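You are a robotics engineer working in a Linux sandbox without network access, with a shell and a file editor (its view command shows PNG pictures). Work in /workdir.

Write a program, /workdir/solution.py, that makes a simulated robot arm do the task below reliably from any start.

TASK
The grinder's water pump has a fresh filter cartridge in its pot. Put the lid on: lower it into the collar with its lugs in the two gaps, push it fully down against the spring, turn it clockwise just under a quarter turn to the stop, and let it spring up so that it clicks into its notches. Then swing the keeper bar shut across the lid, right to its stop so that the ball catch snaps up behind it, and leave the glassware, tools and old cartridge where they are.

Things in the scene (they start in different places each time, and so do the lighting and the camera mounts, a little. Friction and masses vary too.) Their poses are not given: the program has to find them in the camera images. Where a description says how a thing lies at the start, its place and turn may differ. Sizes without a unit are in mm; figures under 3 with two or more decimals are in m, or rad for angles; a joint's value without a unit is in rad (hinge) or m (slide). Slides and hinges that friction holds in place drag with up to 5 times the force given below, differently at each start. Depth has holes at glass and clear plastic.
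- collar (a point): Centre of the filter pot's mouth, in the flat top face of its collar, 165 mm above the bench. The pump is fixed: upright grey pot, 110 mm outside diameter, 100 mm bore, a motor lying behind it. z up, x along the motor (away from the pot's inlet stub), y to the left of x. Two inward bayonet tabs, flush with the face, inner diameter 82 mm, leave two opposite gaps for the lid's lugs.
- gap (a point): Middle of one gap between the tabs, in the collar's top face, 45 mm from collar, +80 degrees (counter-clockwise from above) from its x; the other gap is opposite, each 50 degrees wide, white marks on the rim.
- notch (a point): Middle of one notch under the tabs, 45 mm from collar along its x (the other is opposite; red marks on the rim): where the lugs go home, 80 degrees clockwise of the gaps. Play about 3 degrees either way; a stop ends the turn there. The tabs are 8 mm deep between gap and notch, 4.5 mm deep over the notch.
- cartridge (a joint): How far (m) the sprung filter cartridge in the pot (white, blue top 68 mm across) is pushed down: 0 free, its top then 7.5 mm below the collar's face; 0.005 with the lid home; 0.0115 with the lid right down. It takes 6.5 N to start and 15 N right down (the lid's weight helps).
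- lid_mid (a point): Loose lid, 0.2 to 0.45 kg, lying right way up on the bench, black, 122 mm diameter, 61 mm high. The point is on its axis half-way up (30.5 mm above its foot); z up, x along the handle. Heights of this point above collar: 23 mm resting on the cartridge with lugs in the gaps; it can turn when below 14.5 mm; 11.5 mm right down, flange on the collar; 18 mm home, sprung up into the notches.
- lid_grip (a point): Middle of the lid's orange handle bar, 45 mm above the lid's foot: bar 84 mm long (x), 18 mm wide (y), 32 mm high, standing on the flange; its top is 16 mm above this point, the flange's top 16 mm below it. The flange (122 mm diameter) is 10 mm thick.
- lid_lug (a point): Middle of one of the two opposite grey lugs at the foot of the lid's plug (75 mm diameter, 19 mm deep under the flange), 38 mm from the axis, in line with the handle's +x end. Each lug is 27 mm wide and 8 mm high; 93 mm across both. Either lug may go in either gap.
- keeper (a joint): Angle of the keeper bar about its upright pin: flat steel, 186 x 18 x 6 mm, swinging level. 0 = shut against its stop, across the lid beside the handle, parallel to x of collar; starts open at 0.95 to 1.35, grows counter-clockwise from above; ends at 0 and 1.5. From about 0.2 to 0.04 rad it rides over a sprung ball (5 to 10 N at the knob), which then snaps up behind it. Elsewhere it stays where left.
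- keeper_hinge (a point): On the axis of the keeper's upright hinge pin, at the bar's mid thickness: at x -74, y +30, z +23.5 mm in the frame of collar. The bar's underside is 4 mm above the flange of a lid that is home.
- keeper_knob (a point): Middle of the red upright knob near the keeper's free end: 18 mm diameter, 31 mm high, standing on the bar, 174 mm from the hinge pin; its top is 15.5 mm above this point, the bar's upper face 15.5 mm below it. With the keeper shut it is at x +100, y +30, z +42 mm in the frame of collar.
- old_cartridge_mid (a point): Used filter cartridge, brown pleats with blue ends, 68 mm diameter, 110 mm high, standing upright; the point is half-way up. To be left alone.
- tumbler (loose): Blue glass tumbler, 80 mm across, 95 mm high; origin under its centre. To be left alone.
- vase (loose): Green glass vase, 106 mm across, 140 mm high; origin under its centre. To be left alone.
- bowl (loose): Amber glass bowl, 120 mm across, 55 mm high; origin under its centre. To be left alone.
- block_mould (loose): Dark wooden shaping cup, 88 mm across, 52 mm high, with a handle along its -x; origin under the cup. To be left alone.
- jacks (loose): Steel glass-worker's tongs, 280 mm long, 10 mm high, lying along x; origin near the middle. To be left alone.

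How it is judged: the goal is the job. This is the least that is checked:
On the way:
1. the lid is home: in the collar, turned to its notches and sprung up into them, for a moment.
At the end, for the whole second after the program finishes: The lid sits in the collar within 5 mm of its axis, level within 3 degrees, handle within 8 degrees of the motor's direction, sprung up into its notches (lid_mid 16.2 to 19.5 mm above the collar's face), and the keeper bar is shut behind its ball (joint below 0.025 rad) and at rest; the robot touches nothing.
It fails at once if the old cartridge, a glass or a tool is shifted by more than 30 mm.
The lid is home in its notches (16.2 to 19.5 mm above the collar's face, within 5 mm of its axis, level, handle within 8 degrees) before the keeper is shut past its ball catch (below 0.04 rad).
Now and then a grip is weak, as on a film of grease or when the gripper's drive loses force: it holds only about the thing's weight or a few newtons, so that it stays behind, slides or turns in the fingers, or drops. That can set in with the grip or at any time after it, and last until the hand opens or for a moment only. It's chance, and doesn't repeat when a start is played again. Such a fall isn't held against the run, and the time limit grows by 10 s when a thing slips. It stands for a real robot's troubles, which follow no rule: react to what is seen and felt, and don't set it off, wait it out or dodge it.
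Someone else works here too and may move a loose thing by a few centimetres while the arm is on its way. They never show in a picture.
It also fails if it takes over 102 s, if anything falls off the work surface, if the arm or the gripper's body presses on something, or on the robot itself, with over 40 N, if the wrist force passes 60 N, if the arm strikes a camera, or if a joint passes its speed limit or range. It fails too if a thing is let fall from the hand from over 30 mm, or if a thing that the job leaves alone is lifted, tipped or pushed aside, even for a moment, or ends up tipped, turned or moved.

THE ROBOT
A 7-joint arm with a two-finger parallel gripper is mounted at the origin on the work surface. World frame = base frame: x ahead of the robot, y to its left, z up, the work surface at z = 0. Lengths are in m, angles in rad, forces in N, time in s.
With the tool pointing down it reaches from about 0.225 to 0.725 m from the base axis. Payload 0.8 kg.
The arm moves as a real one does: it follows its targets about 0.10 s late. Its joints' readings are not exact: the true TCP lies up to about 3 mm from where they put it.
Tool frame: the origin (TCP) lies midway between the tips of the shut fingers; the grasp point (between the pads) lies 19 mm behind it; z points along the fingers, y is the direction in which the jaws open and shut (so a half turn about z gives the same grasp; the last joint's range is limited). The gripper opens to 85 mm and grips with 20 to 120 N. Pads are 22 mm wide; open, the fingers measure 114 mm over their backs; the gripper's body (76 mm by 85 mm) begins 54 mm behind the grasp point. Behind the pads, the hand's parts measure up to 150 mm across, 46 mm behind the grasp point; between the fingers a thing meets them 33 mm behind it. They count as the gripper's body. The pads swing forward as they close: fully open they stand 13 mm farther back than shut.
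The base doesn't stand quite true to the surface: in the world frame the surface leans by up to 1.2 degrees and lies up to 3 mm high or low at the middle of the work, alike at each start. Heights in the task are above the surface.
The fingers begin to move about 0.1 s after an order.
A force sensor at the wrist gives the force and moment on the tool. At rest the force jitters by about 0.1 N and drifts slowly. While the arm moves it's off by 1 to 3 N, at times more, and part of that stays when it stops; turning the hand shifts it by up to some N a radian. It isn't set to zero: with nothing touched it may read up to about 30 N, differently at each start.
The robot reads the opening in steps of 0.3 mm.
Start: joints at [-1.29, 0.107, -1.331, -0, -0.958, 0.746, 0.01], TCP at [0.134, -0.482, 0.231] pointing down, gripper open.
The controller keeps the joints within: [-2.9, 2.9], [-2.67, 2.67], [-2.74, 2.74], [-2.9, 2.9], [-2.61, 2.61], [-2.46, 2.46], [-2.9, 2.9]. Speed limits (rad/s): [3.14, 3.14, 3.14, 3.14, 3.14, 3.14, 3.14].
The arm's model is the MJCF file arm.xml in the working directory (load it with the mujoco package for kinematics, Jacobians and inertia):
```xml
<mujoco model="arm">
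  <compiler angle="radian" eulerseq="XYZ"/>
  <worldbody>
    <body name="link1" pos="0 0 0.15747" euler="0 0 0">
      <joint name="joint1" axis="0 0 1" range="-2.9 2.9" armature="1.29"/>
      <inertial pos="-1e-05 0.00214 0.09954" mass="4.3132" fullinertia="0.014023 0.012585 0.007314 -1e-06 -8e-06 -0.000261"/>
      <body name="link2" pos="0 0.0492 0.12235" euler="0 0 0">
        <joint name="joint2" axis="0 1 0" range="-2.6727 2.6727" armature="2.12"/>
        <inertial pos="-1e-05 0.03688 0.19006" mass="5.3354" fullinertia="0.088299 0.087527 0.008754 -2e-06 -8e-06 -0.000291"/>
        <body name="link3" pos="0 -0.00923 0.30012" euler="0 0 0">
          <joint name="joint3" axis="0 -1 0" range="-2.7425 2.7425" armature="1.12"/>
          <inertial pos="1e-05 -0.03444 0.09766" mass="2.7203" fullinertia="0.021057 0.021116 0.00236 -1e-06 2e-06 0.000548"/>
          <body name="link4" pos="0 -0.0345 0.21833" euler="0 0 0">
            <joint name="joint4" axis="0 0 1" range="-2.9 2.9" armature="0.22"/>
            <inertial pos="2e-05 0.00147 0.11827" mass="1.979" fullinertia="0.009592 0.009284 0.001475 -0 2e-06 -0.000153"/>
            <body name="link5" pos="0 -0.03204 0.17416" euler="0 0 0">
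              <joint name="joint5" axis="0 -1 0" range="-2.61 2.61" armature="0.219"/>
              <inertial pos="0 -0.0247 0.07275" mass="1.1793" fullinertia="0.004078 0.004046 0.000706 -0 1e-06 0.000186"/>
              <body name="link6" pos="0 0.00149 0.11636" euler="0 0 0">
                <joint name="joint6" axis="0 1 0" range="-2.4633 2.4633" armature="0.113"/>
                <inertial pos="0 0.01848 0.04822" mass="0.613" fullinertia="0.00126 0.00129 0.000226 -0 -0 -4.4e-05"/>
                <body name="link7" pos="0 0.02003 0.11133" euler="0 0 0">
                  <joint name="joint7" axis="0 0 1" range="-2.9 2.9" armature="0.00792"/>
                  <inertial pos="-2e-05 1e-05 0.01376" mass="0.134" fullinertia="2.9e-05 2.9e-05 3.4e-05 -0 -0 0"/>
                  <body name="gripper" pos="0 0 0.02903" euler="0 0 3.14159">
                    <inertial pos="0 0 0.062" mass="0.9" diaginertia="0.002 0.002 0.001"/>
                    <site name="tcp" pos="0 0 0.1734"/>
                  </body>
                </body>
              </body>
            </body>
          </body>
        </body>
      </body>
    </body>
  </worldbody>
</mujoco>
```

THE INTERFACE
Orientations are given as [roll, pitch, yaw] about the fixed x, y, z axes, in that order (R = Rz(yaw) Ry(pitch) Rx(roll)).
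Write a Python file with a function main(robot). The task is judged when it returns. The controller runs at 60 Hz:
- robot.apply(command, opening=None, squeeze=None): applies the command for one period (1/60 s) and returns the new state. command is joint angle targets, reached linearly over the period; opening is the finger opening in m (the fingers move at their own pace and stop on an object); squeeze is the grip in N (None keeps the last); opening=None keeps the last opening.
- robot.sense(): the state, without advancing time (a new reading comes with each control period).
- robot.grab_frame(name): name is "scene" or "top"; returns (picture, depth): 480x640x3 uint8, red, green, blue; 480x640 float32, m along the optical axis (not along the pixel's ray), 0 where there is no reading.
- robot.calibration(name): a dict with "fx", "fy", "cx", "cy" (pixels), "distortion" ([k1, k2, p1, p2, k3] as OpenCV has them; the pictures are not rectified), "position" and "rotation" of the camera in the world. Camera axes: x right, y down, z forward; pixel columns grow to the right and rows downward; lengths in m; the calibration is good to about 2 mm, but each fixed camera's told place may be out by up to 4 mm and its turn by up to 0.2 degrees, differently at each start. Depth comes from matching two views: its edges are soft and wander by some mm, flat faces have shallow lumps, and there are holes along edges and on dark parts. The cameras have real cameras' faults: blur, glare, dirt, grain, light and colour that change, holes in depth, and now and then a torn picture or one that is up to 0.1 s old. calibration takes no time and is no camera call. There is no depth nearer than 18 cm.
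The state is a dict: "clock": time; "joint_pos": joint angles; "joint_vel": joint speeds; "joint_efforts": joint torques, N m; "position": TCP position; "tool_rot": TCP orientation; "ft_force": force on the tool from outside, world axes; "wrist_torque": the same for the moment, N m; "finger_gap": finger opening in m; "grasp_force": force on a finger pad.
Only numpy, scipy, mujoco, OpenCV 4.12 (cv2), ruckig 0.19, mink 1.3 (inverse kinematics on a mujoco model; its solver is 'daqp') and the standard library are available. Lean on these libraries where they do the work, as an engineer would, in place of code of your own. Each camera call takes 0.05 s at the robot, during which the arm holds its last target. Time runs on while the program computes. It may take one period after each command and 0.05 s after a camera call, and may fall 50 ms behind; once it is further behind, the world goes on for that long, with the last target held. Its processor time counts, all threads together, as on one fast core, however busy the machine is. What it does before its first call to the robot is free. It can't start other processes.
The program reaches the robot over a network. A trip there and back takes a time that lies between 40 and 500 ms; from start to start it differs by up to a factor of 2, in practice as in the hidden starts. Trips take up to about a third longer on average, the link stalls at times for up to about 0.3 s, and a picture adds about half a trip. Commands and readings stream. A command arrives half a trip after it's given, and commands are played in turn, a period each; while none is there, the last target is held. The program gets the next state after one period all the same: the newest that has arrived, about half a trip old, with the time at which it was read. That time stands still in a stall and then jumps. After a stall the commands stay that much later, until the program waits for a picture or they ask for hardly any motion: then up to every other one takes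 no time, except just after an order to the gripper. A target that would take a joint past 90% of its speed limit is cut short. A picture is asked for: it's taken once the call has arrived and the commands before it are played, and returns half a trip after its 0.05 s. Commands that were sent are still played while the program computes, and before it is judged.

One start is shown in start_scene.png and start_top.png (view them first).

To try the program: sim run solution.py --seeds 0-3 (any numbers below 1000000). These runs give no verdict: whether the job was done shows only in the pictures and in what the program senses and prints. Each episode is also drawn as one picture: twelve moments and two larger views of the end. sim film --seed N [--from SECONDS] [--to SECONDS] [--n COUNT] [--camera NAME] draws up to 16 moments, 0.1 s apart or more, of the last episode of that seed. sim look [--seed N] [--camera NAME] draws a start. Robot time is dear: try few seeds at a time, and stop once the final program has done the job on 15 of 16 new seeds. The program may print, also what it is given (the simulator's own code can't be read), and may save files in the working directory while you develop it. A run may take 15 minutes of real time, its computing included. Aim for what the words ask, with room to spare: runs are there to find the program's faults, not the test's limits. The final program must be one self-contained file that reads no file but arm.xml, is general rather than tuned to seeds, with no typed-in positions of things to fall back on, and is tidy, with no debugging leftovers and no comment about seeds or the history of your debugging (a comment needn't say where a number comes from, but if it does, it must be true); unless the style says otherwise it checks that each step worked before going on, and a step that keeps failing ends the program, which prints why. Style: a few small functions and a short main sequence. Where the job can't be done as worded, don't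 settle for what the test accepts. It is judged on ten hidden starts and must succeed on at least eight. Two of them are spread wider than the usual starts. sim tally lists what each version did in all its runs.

View /workdir/start_scene.png

View /workdir/start_top.png

```bash
cd /workdir; ls -la; cat arm.xml | head -5; sim --help; sim run --help; sim look --help; nproc
```

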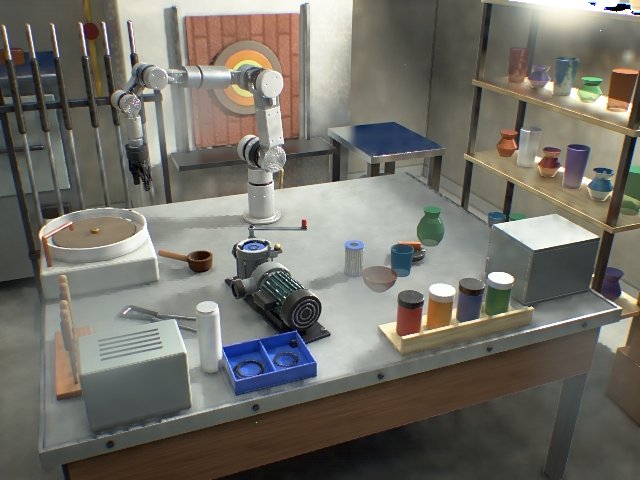

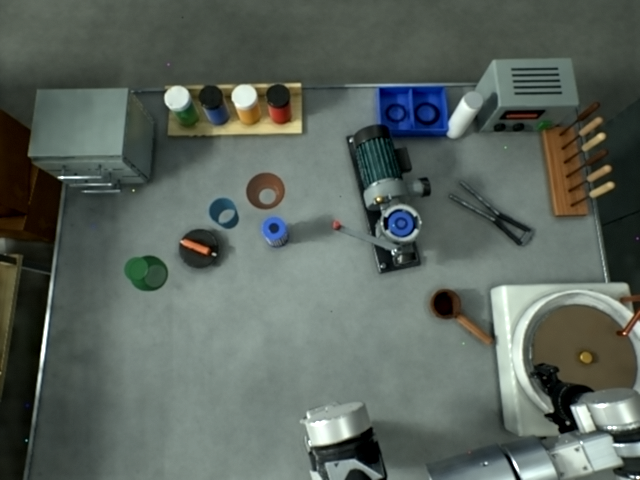

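```text
total 788
drwxr-xr-x  3 agent agent   4096 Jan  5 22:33 .
drwxr-xr-x 23 root  root    4096 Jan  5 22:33 ..
-rw-r--r--  1 agent agent   2409 Jan  1  1970 arm.xml
drwxr-xr-x  2 agent agent   4096 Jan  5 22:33 pics
-rw-r--r--  1 agent agent 413809 Jan  1  1970 start_scene.png
-rw-r--r--  1 agent agent 368847 Jan  1  1970 start_top.png
<mujoco model="arm">
  <compiler angle="radian" eulerseq="XYZ"/>
  <worldbody>
    <body name="link1" pos="0 0 0.15747" euler="0 0 0">
      <joint name="joint1" axis="0 0 1" range="-2.9 2.9" armature="1.29"/>
usage: sim [-h] {run,look,film,tally} ...

positional arguments:
  {run,look,film,tally}

options:
  -h, --help            show this help message and exit
usage: sim run [-h] [--seeds SEEDS] [--film] program

positional arguments:
  program

options:
  -h, --help     show this help message and exit
  --seeds SEEDS
  --film
usage: sim look [-h] [--seed SEED] [--camera CAMERA]

options:
  -h, --help       show this help message and exit
  --seed SEED
  --camera CAMERA
4
```

```bash
cd /workdir; mkdir -p data; cat > cap.py <<'E'
import numpy as np, pickle, time, os
def main(robot):
    d={'s':robot.sense()}
    for n in ('top','scene'):
        d['cal_'+n]=robot.calibration(n); d[n]=[]
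        for i in range(5 if n=='top' else 4):
            d[n].append(robot.grab_frame(n)); print(n,robot.sense()['clock'])
    k=len(os.listdir('data'))
    pickle.dump(d,open(f'data/c{k}.pkl','wb'))
    if k==0: print(d['s'],d['cal_top'],d['cal_scene'])
E
sim run cap.py --seeds 0-1; ls data pics
```

```text
seed 0: ran (4.22 s)
  peaks (forces smoothed over 0.04 s; joint_speed as a share of its limit): {'wrist_N': 0.13, 'joint_speed': 0.0}
  printed:
    top 0.2417
    top 0.575
    top 0.8833
    top 1.2167
    top 1.5417
    scene 1.8417
    scene 2.175
    scene 2.5
    scene 2.8333
seed 1: ran (4.08 s)
  peaks (forces smoothed over 0.04 s; joint_speed as a share of its limit): {'wrist_N': 0.13, 'joint_speed': 0.0}
  printed:
    top 0.2167
    top 0.525
    top 0.8417
    top 1.15
    top 1.4583
    scene 1.7667
    scene 2.0833
    scene 2.3833
    scene 2.7
    {'clock': 0.0, 'joint_pos': array([-1.28990700e+00,  1.06695168e-01, -1.34253831e+00,  1.26764519e-03,
           -9.61019355e-01,  7.46130614e-01,  1.01001387e-02]), 'joint_vel': array([ 0.00118332, -0.00021309,  0.00171778,  0.00288861,  0.00146469,
            0.00041599,  0.00064101]), 'joint_efforts': array([-1.21272081e-01, -2.81669062e+01,  2.15292153e+01, -7.75403688e-01,
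            1.73753620e+00,  1.01292553e-01,  3.88816144e-03]), 'position': array([ 0.13275871, -0.47650055,  0.22548509]), 'tool_rot': array([-3.14048369,  0.01480264, -1.29983591]), 'ft_force': array([ 0.68954447, -4.55689165, -2.04617404]), 'wrist_torque': array([ 0.01352016, -0.01331769,  0.0159134 ]), 'grasp_force': 0.0, 'finger_gap': 0.085374} {'fx': 426.15999999999997, 'fy': 426.15999999999997, 'cx': 319.5, 'cy': 239.5, 'distortion': array([-0.05,  0.06,  0.  ,  0.  ,  0.  ]), 'position': array([0.25921484, 0.0401016 , 1.30548162]), 'rotation': array([-2.89947309,  0.0057514 , -1.60879238])} {'fx': 616.6666666666666, 'fy': 616.6666666666666, 'cx': 319.5, 'cy': 239.5, 'distortion': array([0., 0., 0., 0., 0.]), 'position': array([ 2.27116565, -0.6603943 ,  1.01837091]), 'rotation': array([-2.01463788, -0.00772353,  1.18672191])}
2 run
data:
c0.pkl
c1.pkl

pics:
```

```bash
cd /workdir; sed -i 's/; print(n,robot.sense()\[.clock.\])//; s/k=len(os.listdir(.data.))/k=int(abs(d["cal_top"]["position"][0])*1e7)%100000; print(k)/' cap.py; sim run cap.py --seeds 2-9 | grep -v peaks | tr '\n' ' '; mv data/c0.pkl data/s1.pkl; mv data/c1.pkl data/s0.pkl; ls data pics
```

```text
seed 2: ran (5.69 s)   printed:     88704 seed 3: ran (5.36 s)   printed:     21236 seed 4: ran (5.42 s)   printed:     98322 seed 5: ran (5.43 s)   printed:     81870 seed 6: ran (5.48 s)   printed:     62306 seed 7: ran (4.5 s)   printed:     66235 seed 8: ran (5.28 s)   printed:     2114 seed 9: ran (4.08 s)   printed:     72513 8 run data:
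c2114.pkl
c21236.pkl
c62306.pkl
c66235.pkl
c72513.pkl
c81870.pkl
c88704.pkl
c98322.pkl
s0.pkl
s1.pkl

pics:
```

```bash
cd /workdir/data; i=2; for k in 88704 21236 98322 81870 62306 66235 2114 72513; do mv c$k.pkl s$i.pkl; i=$((i+1)); done; cd ..; cat > v.py <<'E'
import pickle,numpy as np,cv2
D=[pickle.load(open(f'data/s{i}.pkl','rb')) for i in range(10)]
for n in('top','scene'):
    im=[d[n][0][0][...,::-1] for d in D[:9]]
    cv2.imwrite(f'pics/{n}.png',np.vstack([np.hstack(im[i:i+3]) for i in(0,3,6)]))
for d in D: print(d['cal_top']['position'],d['cal_top']['rotation'],d['cal_scene']['position'])
E
python v.py
```

View /workdir/pics/top.png

View /workdir/pics/scene.png

```text
[0.27439736 0.03021237 1.28296588] [-2.90663535e+00 -8.53204680e-04 -1.59298467e+00] [ 2.26899547 -0.6382808   1.05474646]
[0.25921484 0.0401016  1.30548162] [-2.89947309  0.0057514  -1.60879238] [ 2.27116565 -0.6603943   1.01837091]
[0.26887049 0.05802313 1.30856391] [-2.9030181  -0.00575917 -1.66331697] [ 2.28902568 -0.63377401  1.04261712]
[0.28212361 0.04110482 1.31003794] [-2.9334059  -0.01063272 -1.48293032] [ 2.28759109 -0.64966278  1.04378814]
[0.25983229 0.02730266 1.30978944] [-2.89882255 -0.00813312 -1.48948024] [ 2.28539023 -0.62398042  1.04162012]
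[0.26818708 0.05257002 1.29684967] [-2.90980770e+00  6.38646555e-04 -1.66735326e+00] [ 2.27446081 -0.65179196  1.04153105]
[0.29623067 0.0260765  1.29809836] [-2.92320134 -0.00863468 -1.54782533] [ 2.27023478 -0.64578644  1.04760368]
[0.25662356 0.03167917 1.28898909] [-2.89601254 -0.01121061 -1.47132358] [ 2.2640306  -0.6572331   1.01699495]
[0.29021141 0.05015434 1.29985438] [-2.92126042 -0.00763294 -1.66125827] [ 2.30140324 -0.64038055  1.01694613]
[0.2672513  0.03895433 1.30924487] [-2.89932337e+00  2.67986510e-03 -1.61378649e+00] [ 2.27793951 -0.63242221  1.02845251]
```

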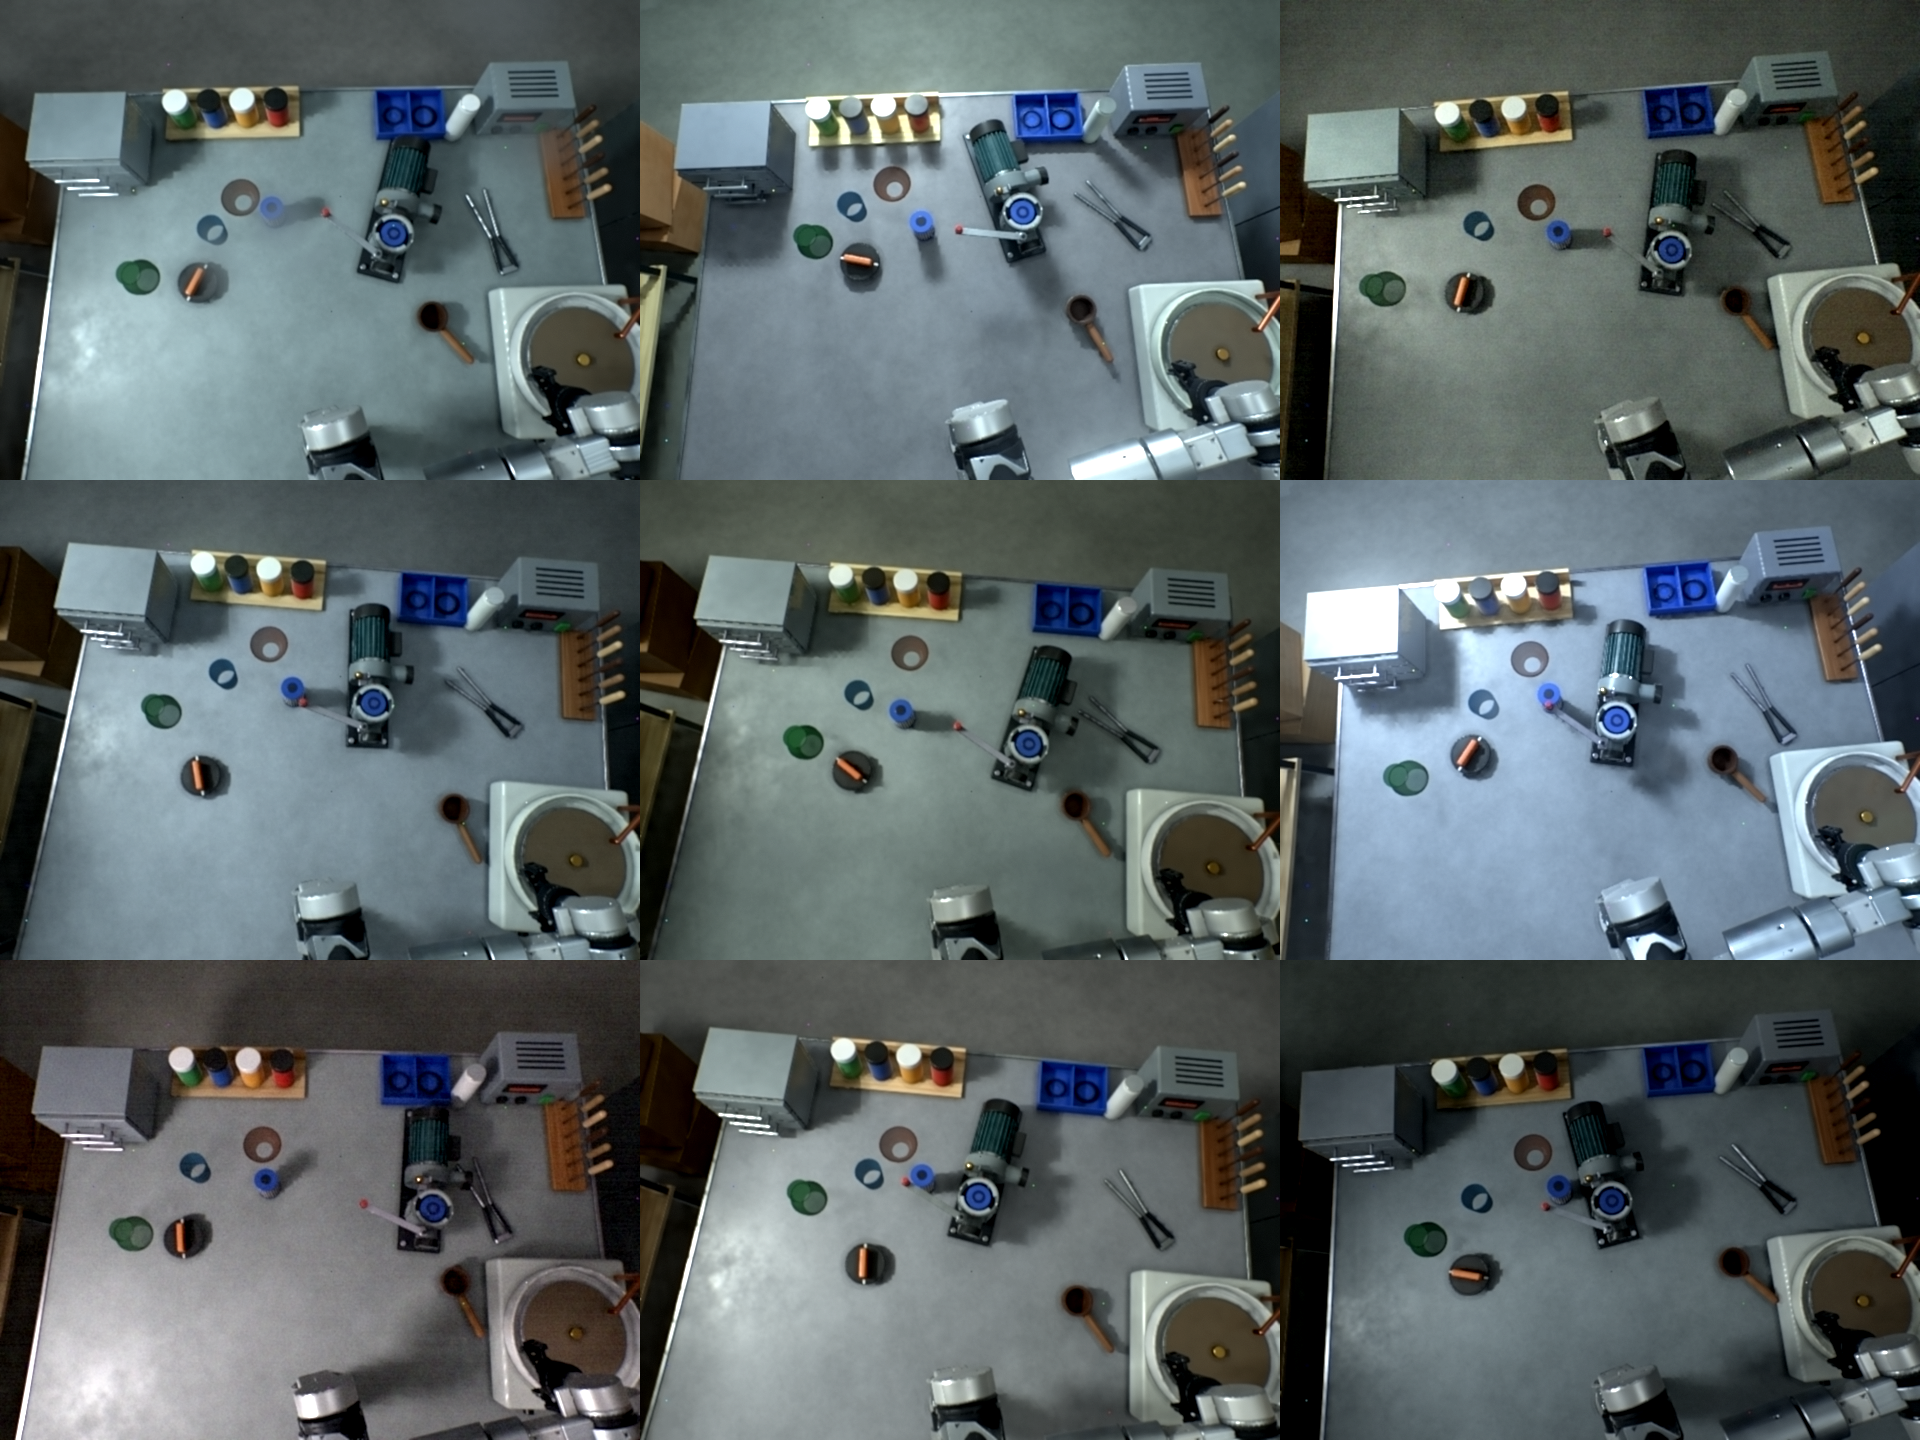

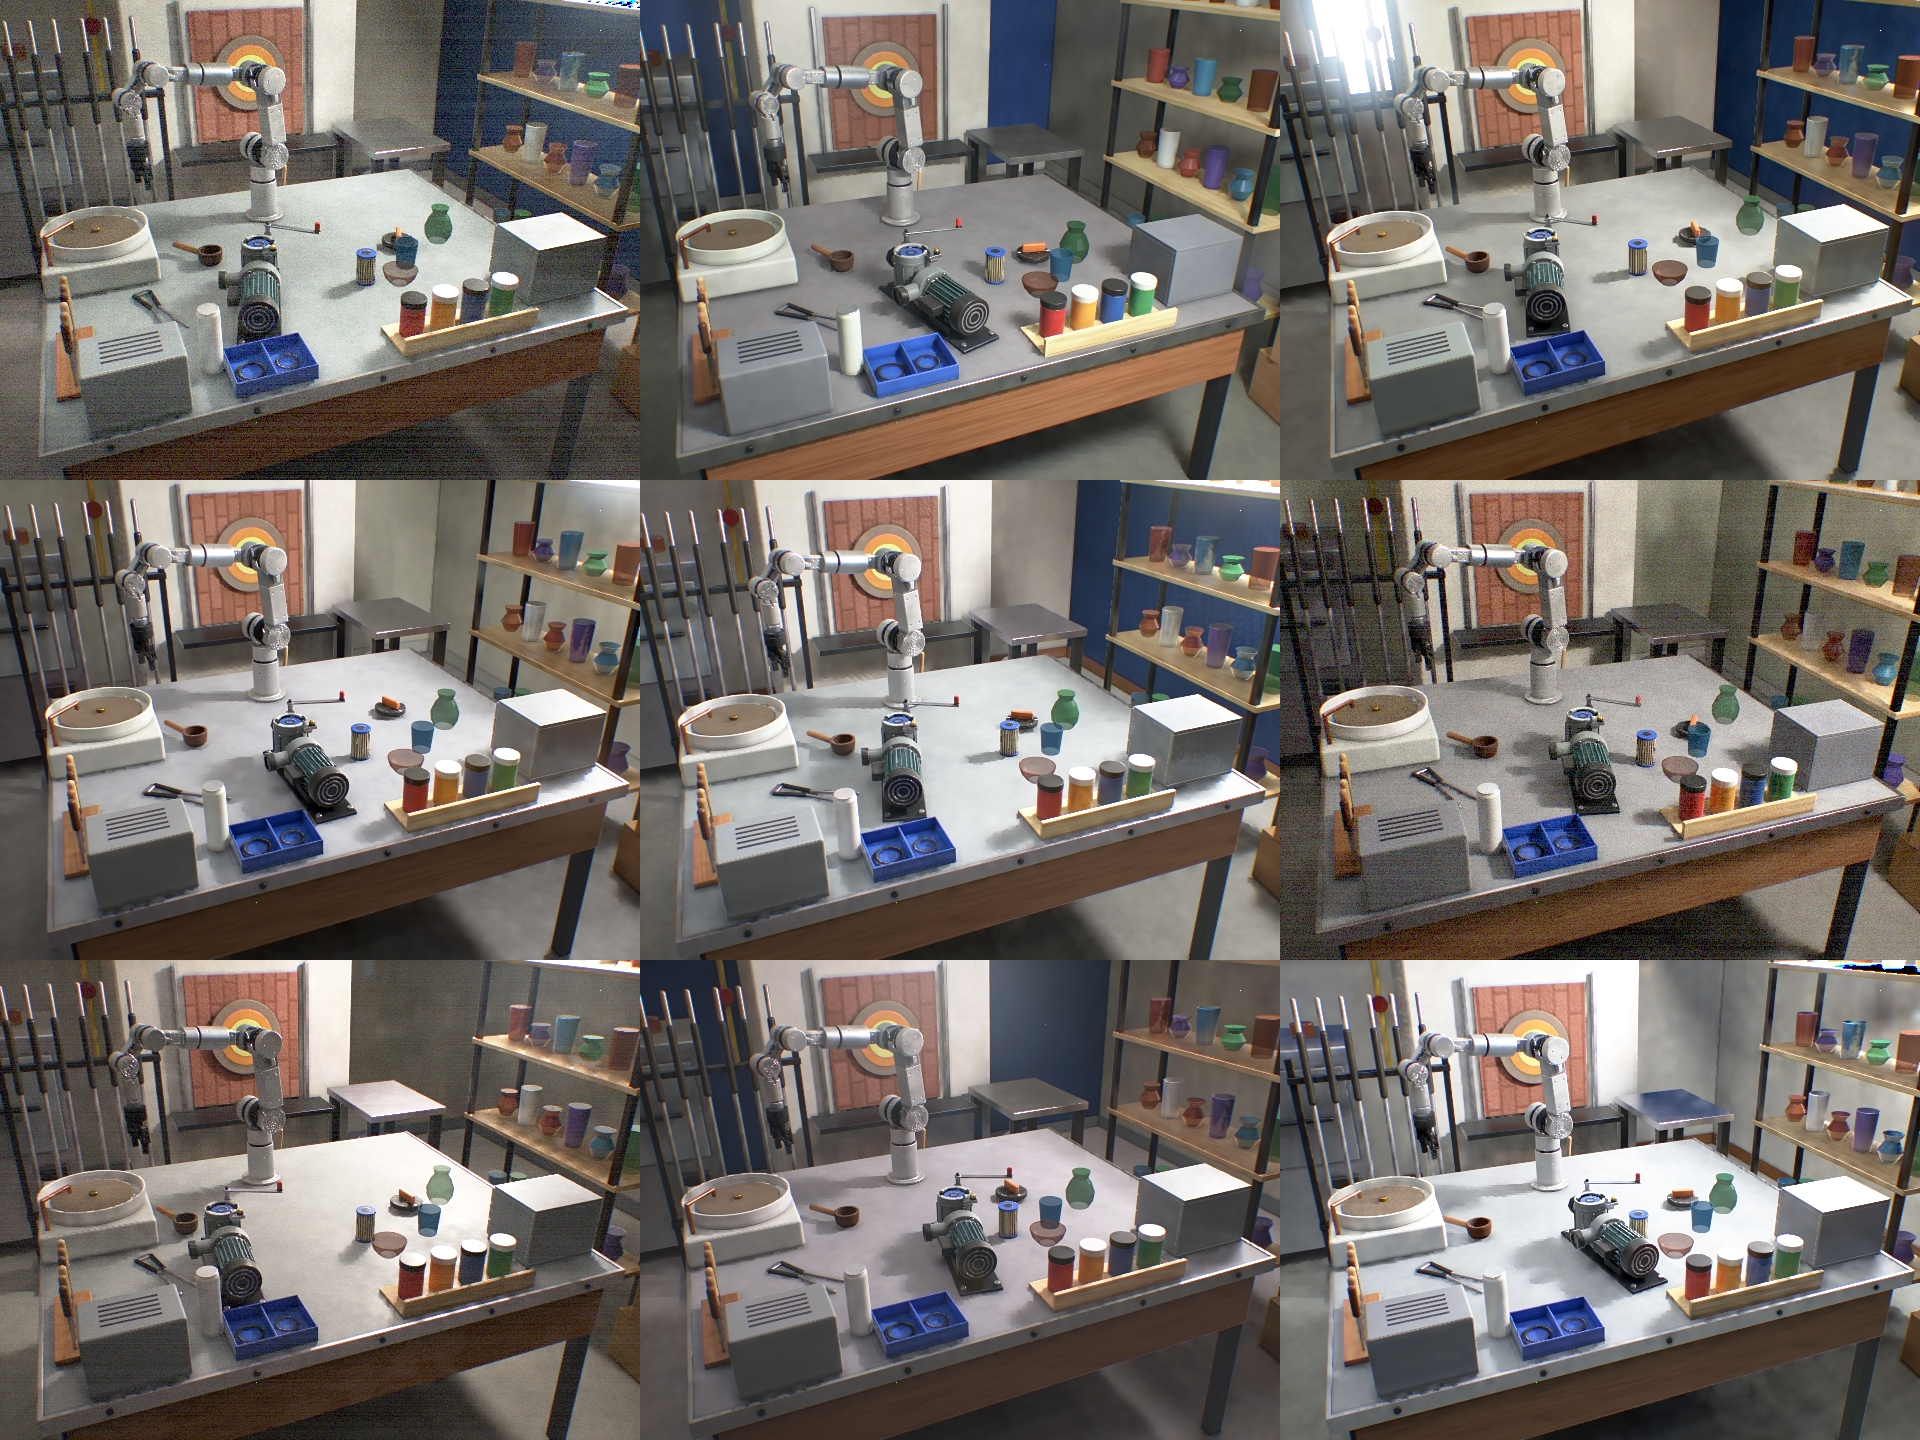

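```bash
cd /workdir; cat > v.py <<'E'
import pickle,numpy as np,cv2,warnings
warnings.simplefilter('ignore')
from scipy.spatial.transform import Rotation as Ro
D=[pickle.load(open(f'data/s{i}.pkl','rb')) for i in range(10)]
rows=[];rows2=[]
for d in D:
    c=d['cal_top'];K=np.array([[c['fx'],0,c['cx']],[0,c['fy'],c['cy']],[0,0,1]]);R=Ro.from_euler('xyz',c['rotation']).as_matrix();p=c['position']
    img=np.mean([f[0] for f in d['top']],0).astype(np.float32)
    dd=np.array([f[1] for f in d['top']]);dd[dd==0]=np.nan;dep=np.nanmedian(dd,0)
    uv=np.stack(np.meshgrid(np.arange(640.),np.arange(480.)),-1)
    ray=np.dstack([cv2.undistortPoints(uv.reshape(-1,1,2),K,c['distortion']).reshape(480,640,2),np.ones((480,640))])@R.T
    P=p+ray*dep[...,None]
    m=(abs(P[...,2])<.02)&(P[...,0]>.15)&(P[...,0]<.75)&(abs(P[...,1])<.5)
    Q=P[m]
    for t in(.006,.004,.003):
        A=np.c_[Q[:,:2]-[.5,0],np.ones(len(Q))];w=np.linalg.lstsq(A,Q[:,2],rcond=None)[0];r=A@w-Q[:,2];Q=Q[abs(r)<t]
    h=P[...,2]-(P[...,0]-.5)*w[0]-P[...,1]*w[1]-w[2]
    b=(img[...,2]>1.5*img[...,0]+10)&(abs(h-.158)<.012)&(img[...,2]>1.3*img[...,1])
    C=np.median(P[b],0)
    o=(img[...,0]>1.5*img[...,2]+20)&(abs(h-.055)<.015)&(P[...,1]>.1)&(P[...,0]<.62)
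    L=np.median(P[o],0)
    print(w.round(4),r.std().round(4),np.nanmedian(np.nanstd(dd,0)[m]).round(4),C.round(3),np.median(h[b]).round(4),L.round(3),np.median(h[o]).round(4))
    def ortho(C,z,S,n):
        g=np.linspace(S,-S,n);X,Y=np.meshgrid(g+C[0],g+C[1],indexing='ij')
        W=np.dstack([X,Y,z+(X-.5)*w[0]+Y*w[1]+w[2]])
        u=cv2.projectPoints(((W-p)@R).reshape(-1,3),np.zeros(3),np.zeros(3),K,c['distortion'])[0].reshape(n,n,2).astype(np.float32)
        a=cv2.remap(img,u,None,cv2.INTER_CUBIC)[...,::-1];a=(a*130/np.median(a)).clip(0,255).astype(np.uint8)
        hh=cv2.remap(h.astype(np.float32),u,None,cv2.INTER_NEAREST)
        e=cv2.applyColorMap((np.nan_to_num(hh)/(z*1.4)*255).clip(0,255).astype(np.uint8),cv2.COLORMAP_TURBO);e[np.isnan(hh)]=0
        return a,e
    rows.append(np.vstack([*ortho(C+[.07,.04,0],.165,.22,480),ortho(C,.165,.1,480)[0]]))
    rows2.append(np.vstack(ortho(L,.061,.09,360)))
cv2.imwrite('pics/a.png',np.hstack(rows[:4]));cv2.imwrite('pics/b.png',np.vstack([np.hstack(rows2[:5]),np.hstack(rows2[5:])]))
E
python v.py
```

View /workdir/pics/a.png

View /workdir/pics/b.png

```text
[ 0.0071 -0.0015 -0.0007] 0.0019 0.0025 [ 0.555 -0.177  0.157] 0.157 [0.443 0.391 0.054] 0.0557
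[ 0.0064  0.0005 -0.0034] 0.0019 0.0026 [ 0.615 -0.145  0.154] 0.157 [0.514 0.345 0.051] 0.0546
[ 0.0092 -0.0037 -0.003 ] 0.0019 0.0026 [ 0.5   -0.168  0.156] 0.1583 [0.456 0.446 0.049] 0.0541
[ 0.0073 -0.0049  0.0037] 0.0019 0.0026 [ 0.584 -0.095  0.162] 0.1573 [0.348 0.391 0.054] 0.0534
[ 0.0047 -0.0038 -0.0056] 0.0019 0.0026 [ 0.493 -0.153  0.152] 0.1572 [0.393 0.357 0.047] 0.0544
[ 0.0066 -0.0025  0.006 ] 0.0018 0.0026 [ 0.6   -0.048  0.165] 0.158 [0.494 0.417 0.059] 0.0537
[ 0.0075 -0.0069 -0.0019] 0.0018 0.0026 [ 0.53  -0.287  0.157] 0.1563 [0.449 0.428 0.048] 0.0536
[ 0.0091 -0.004   0.0009] 0.0019 0.0026 [ 0.553 -0.003  0.157] 0.1556 [0.35  0.306 0.053] 0.0549
[ 0.0068 -0.0029  0.0022] 0.0019 0.0026 [ 0.537 -0.014  0.16 ] 0.1579 [0.379 0.42  0.054] 0.0538
[ 0.0076 -0.0034  0.0003] 0.0019 0.0026 [ 0.569 -0.173  0.158] 0.1565 [0.451 0.398 0.048] 0.0495
```

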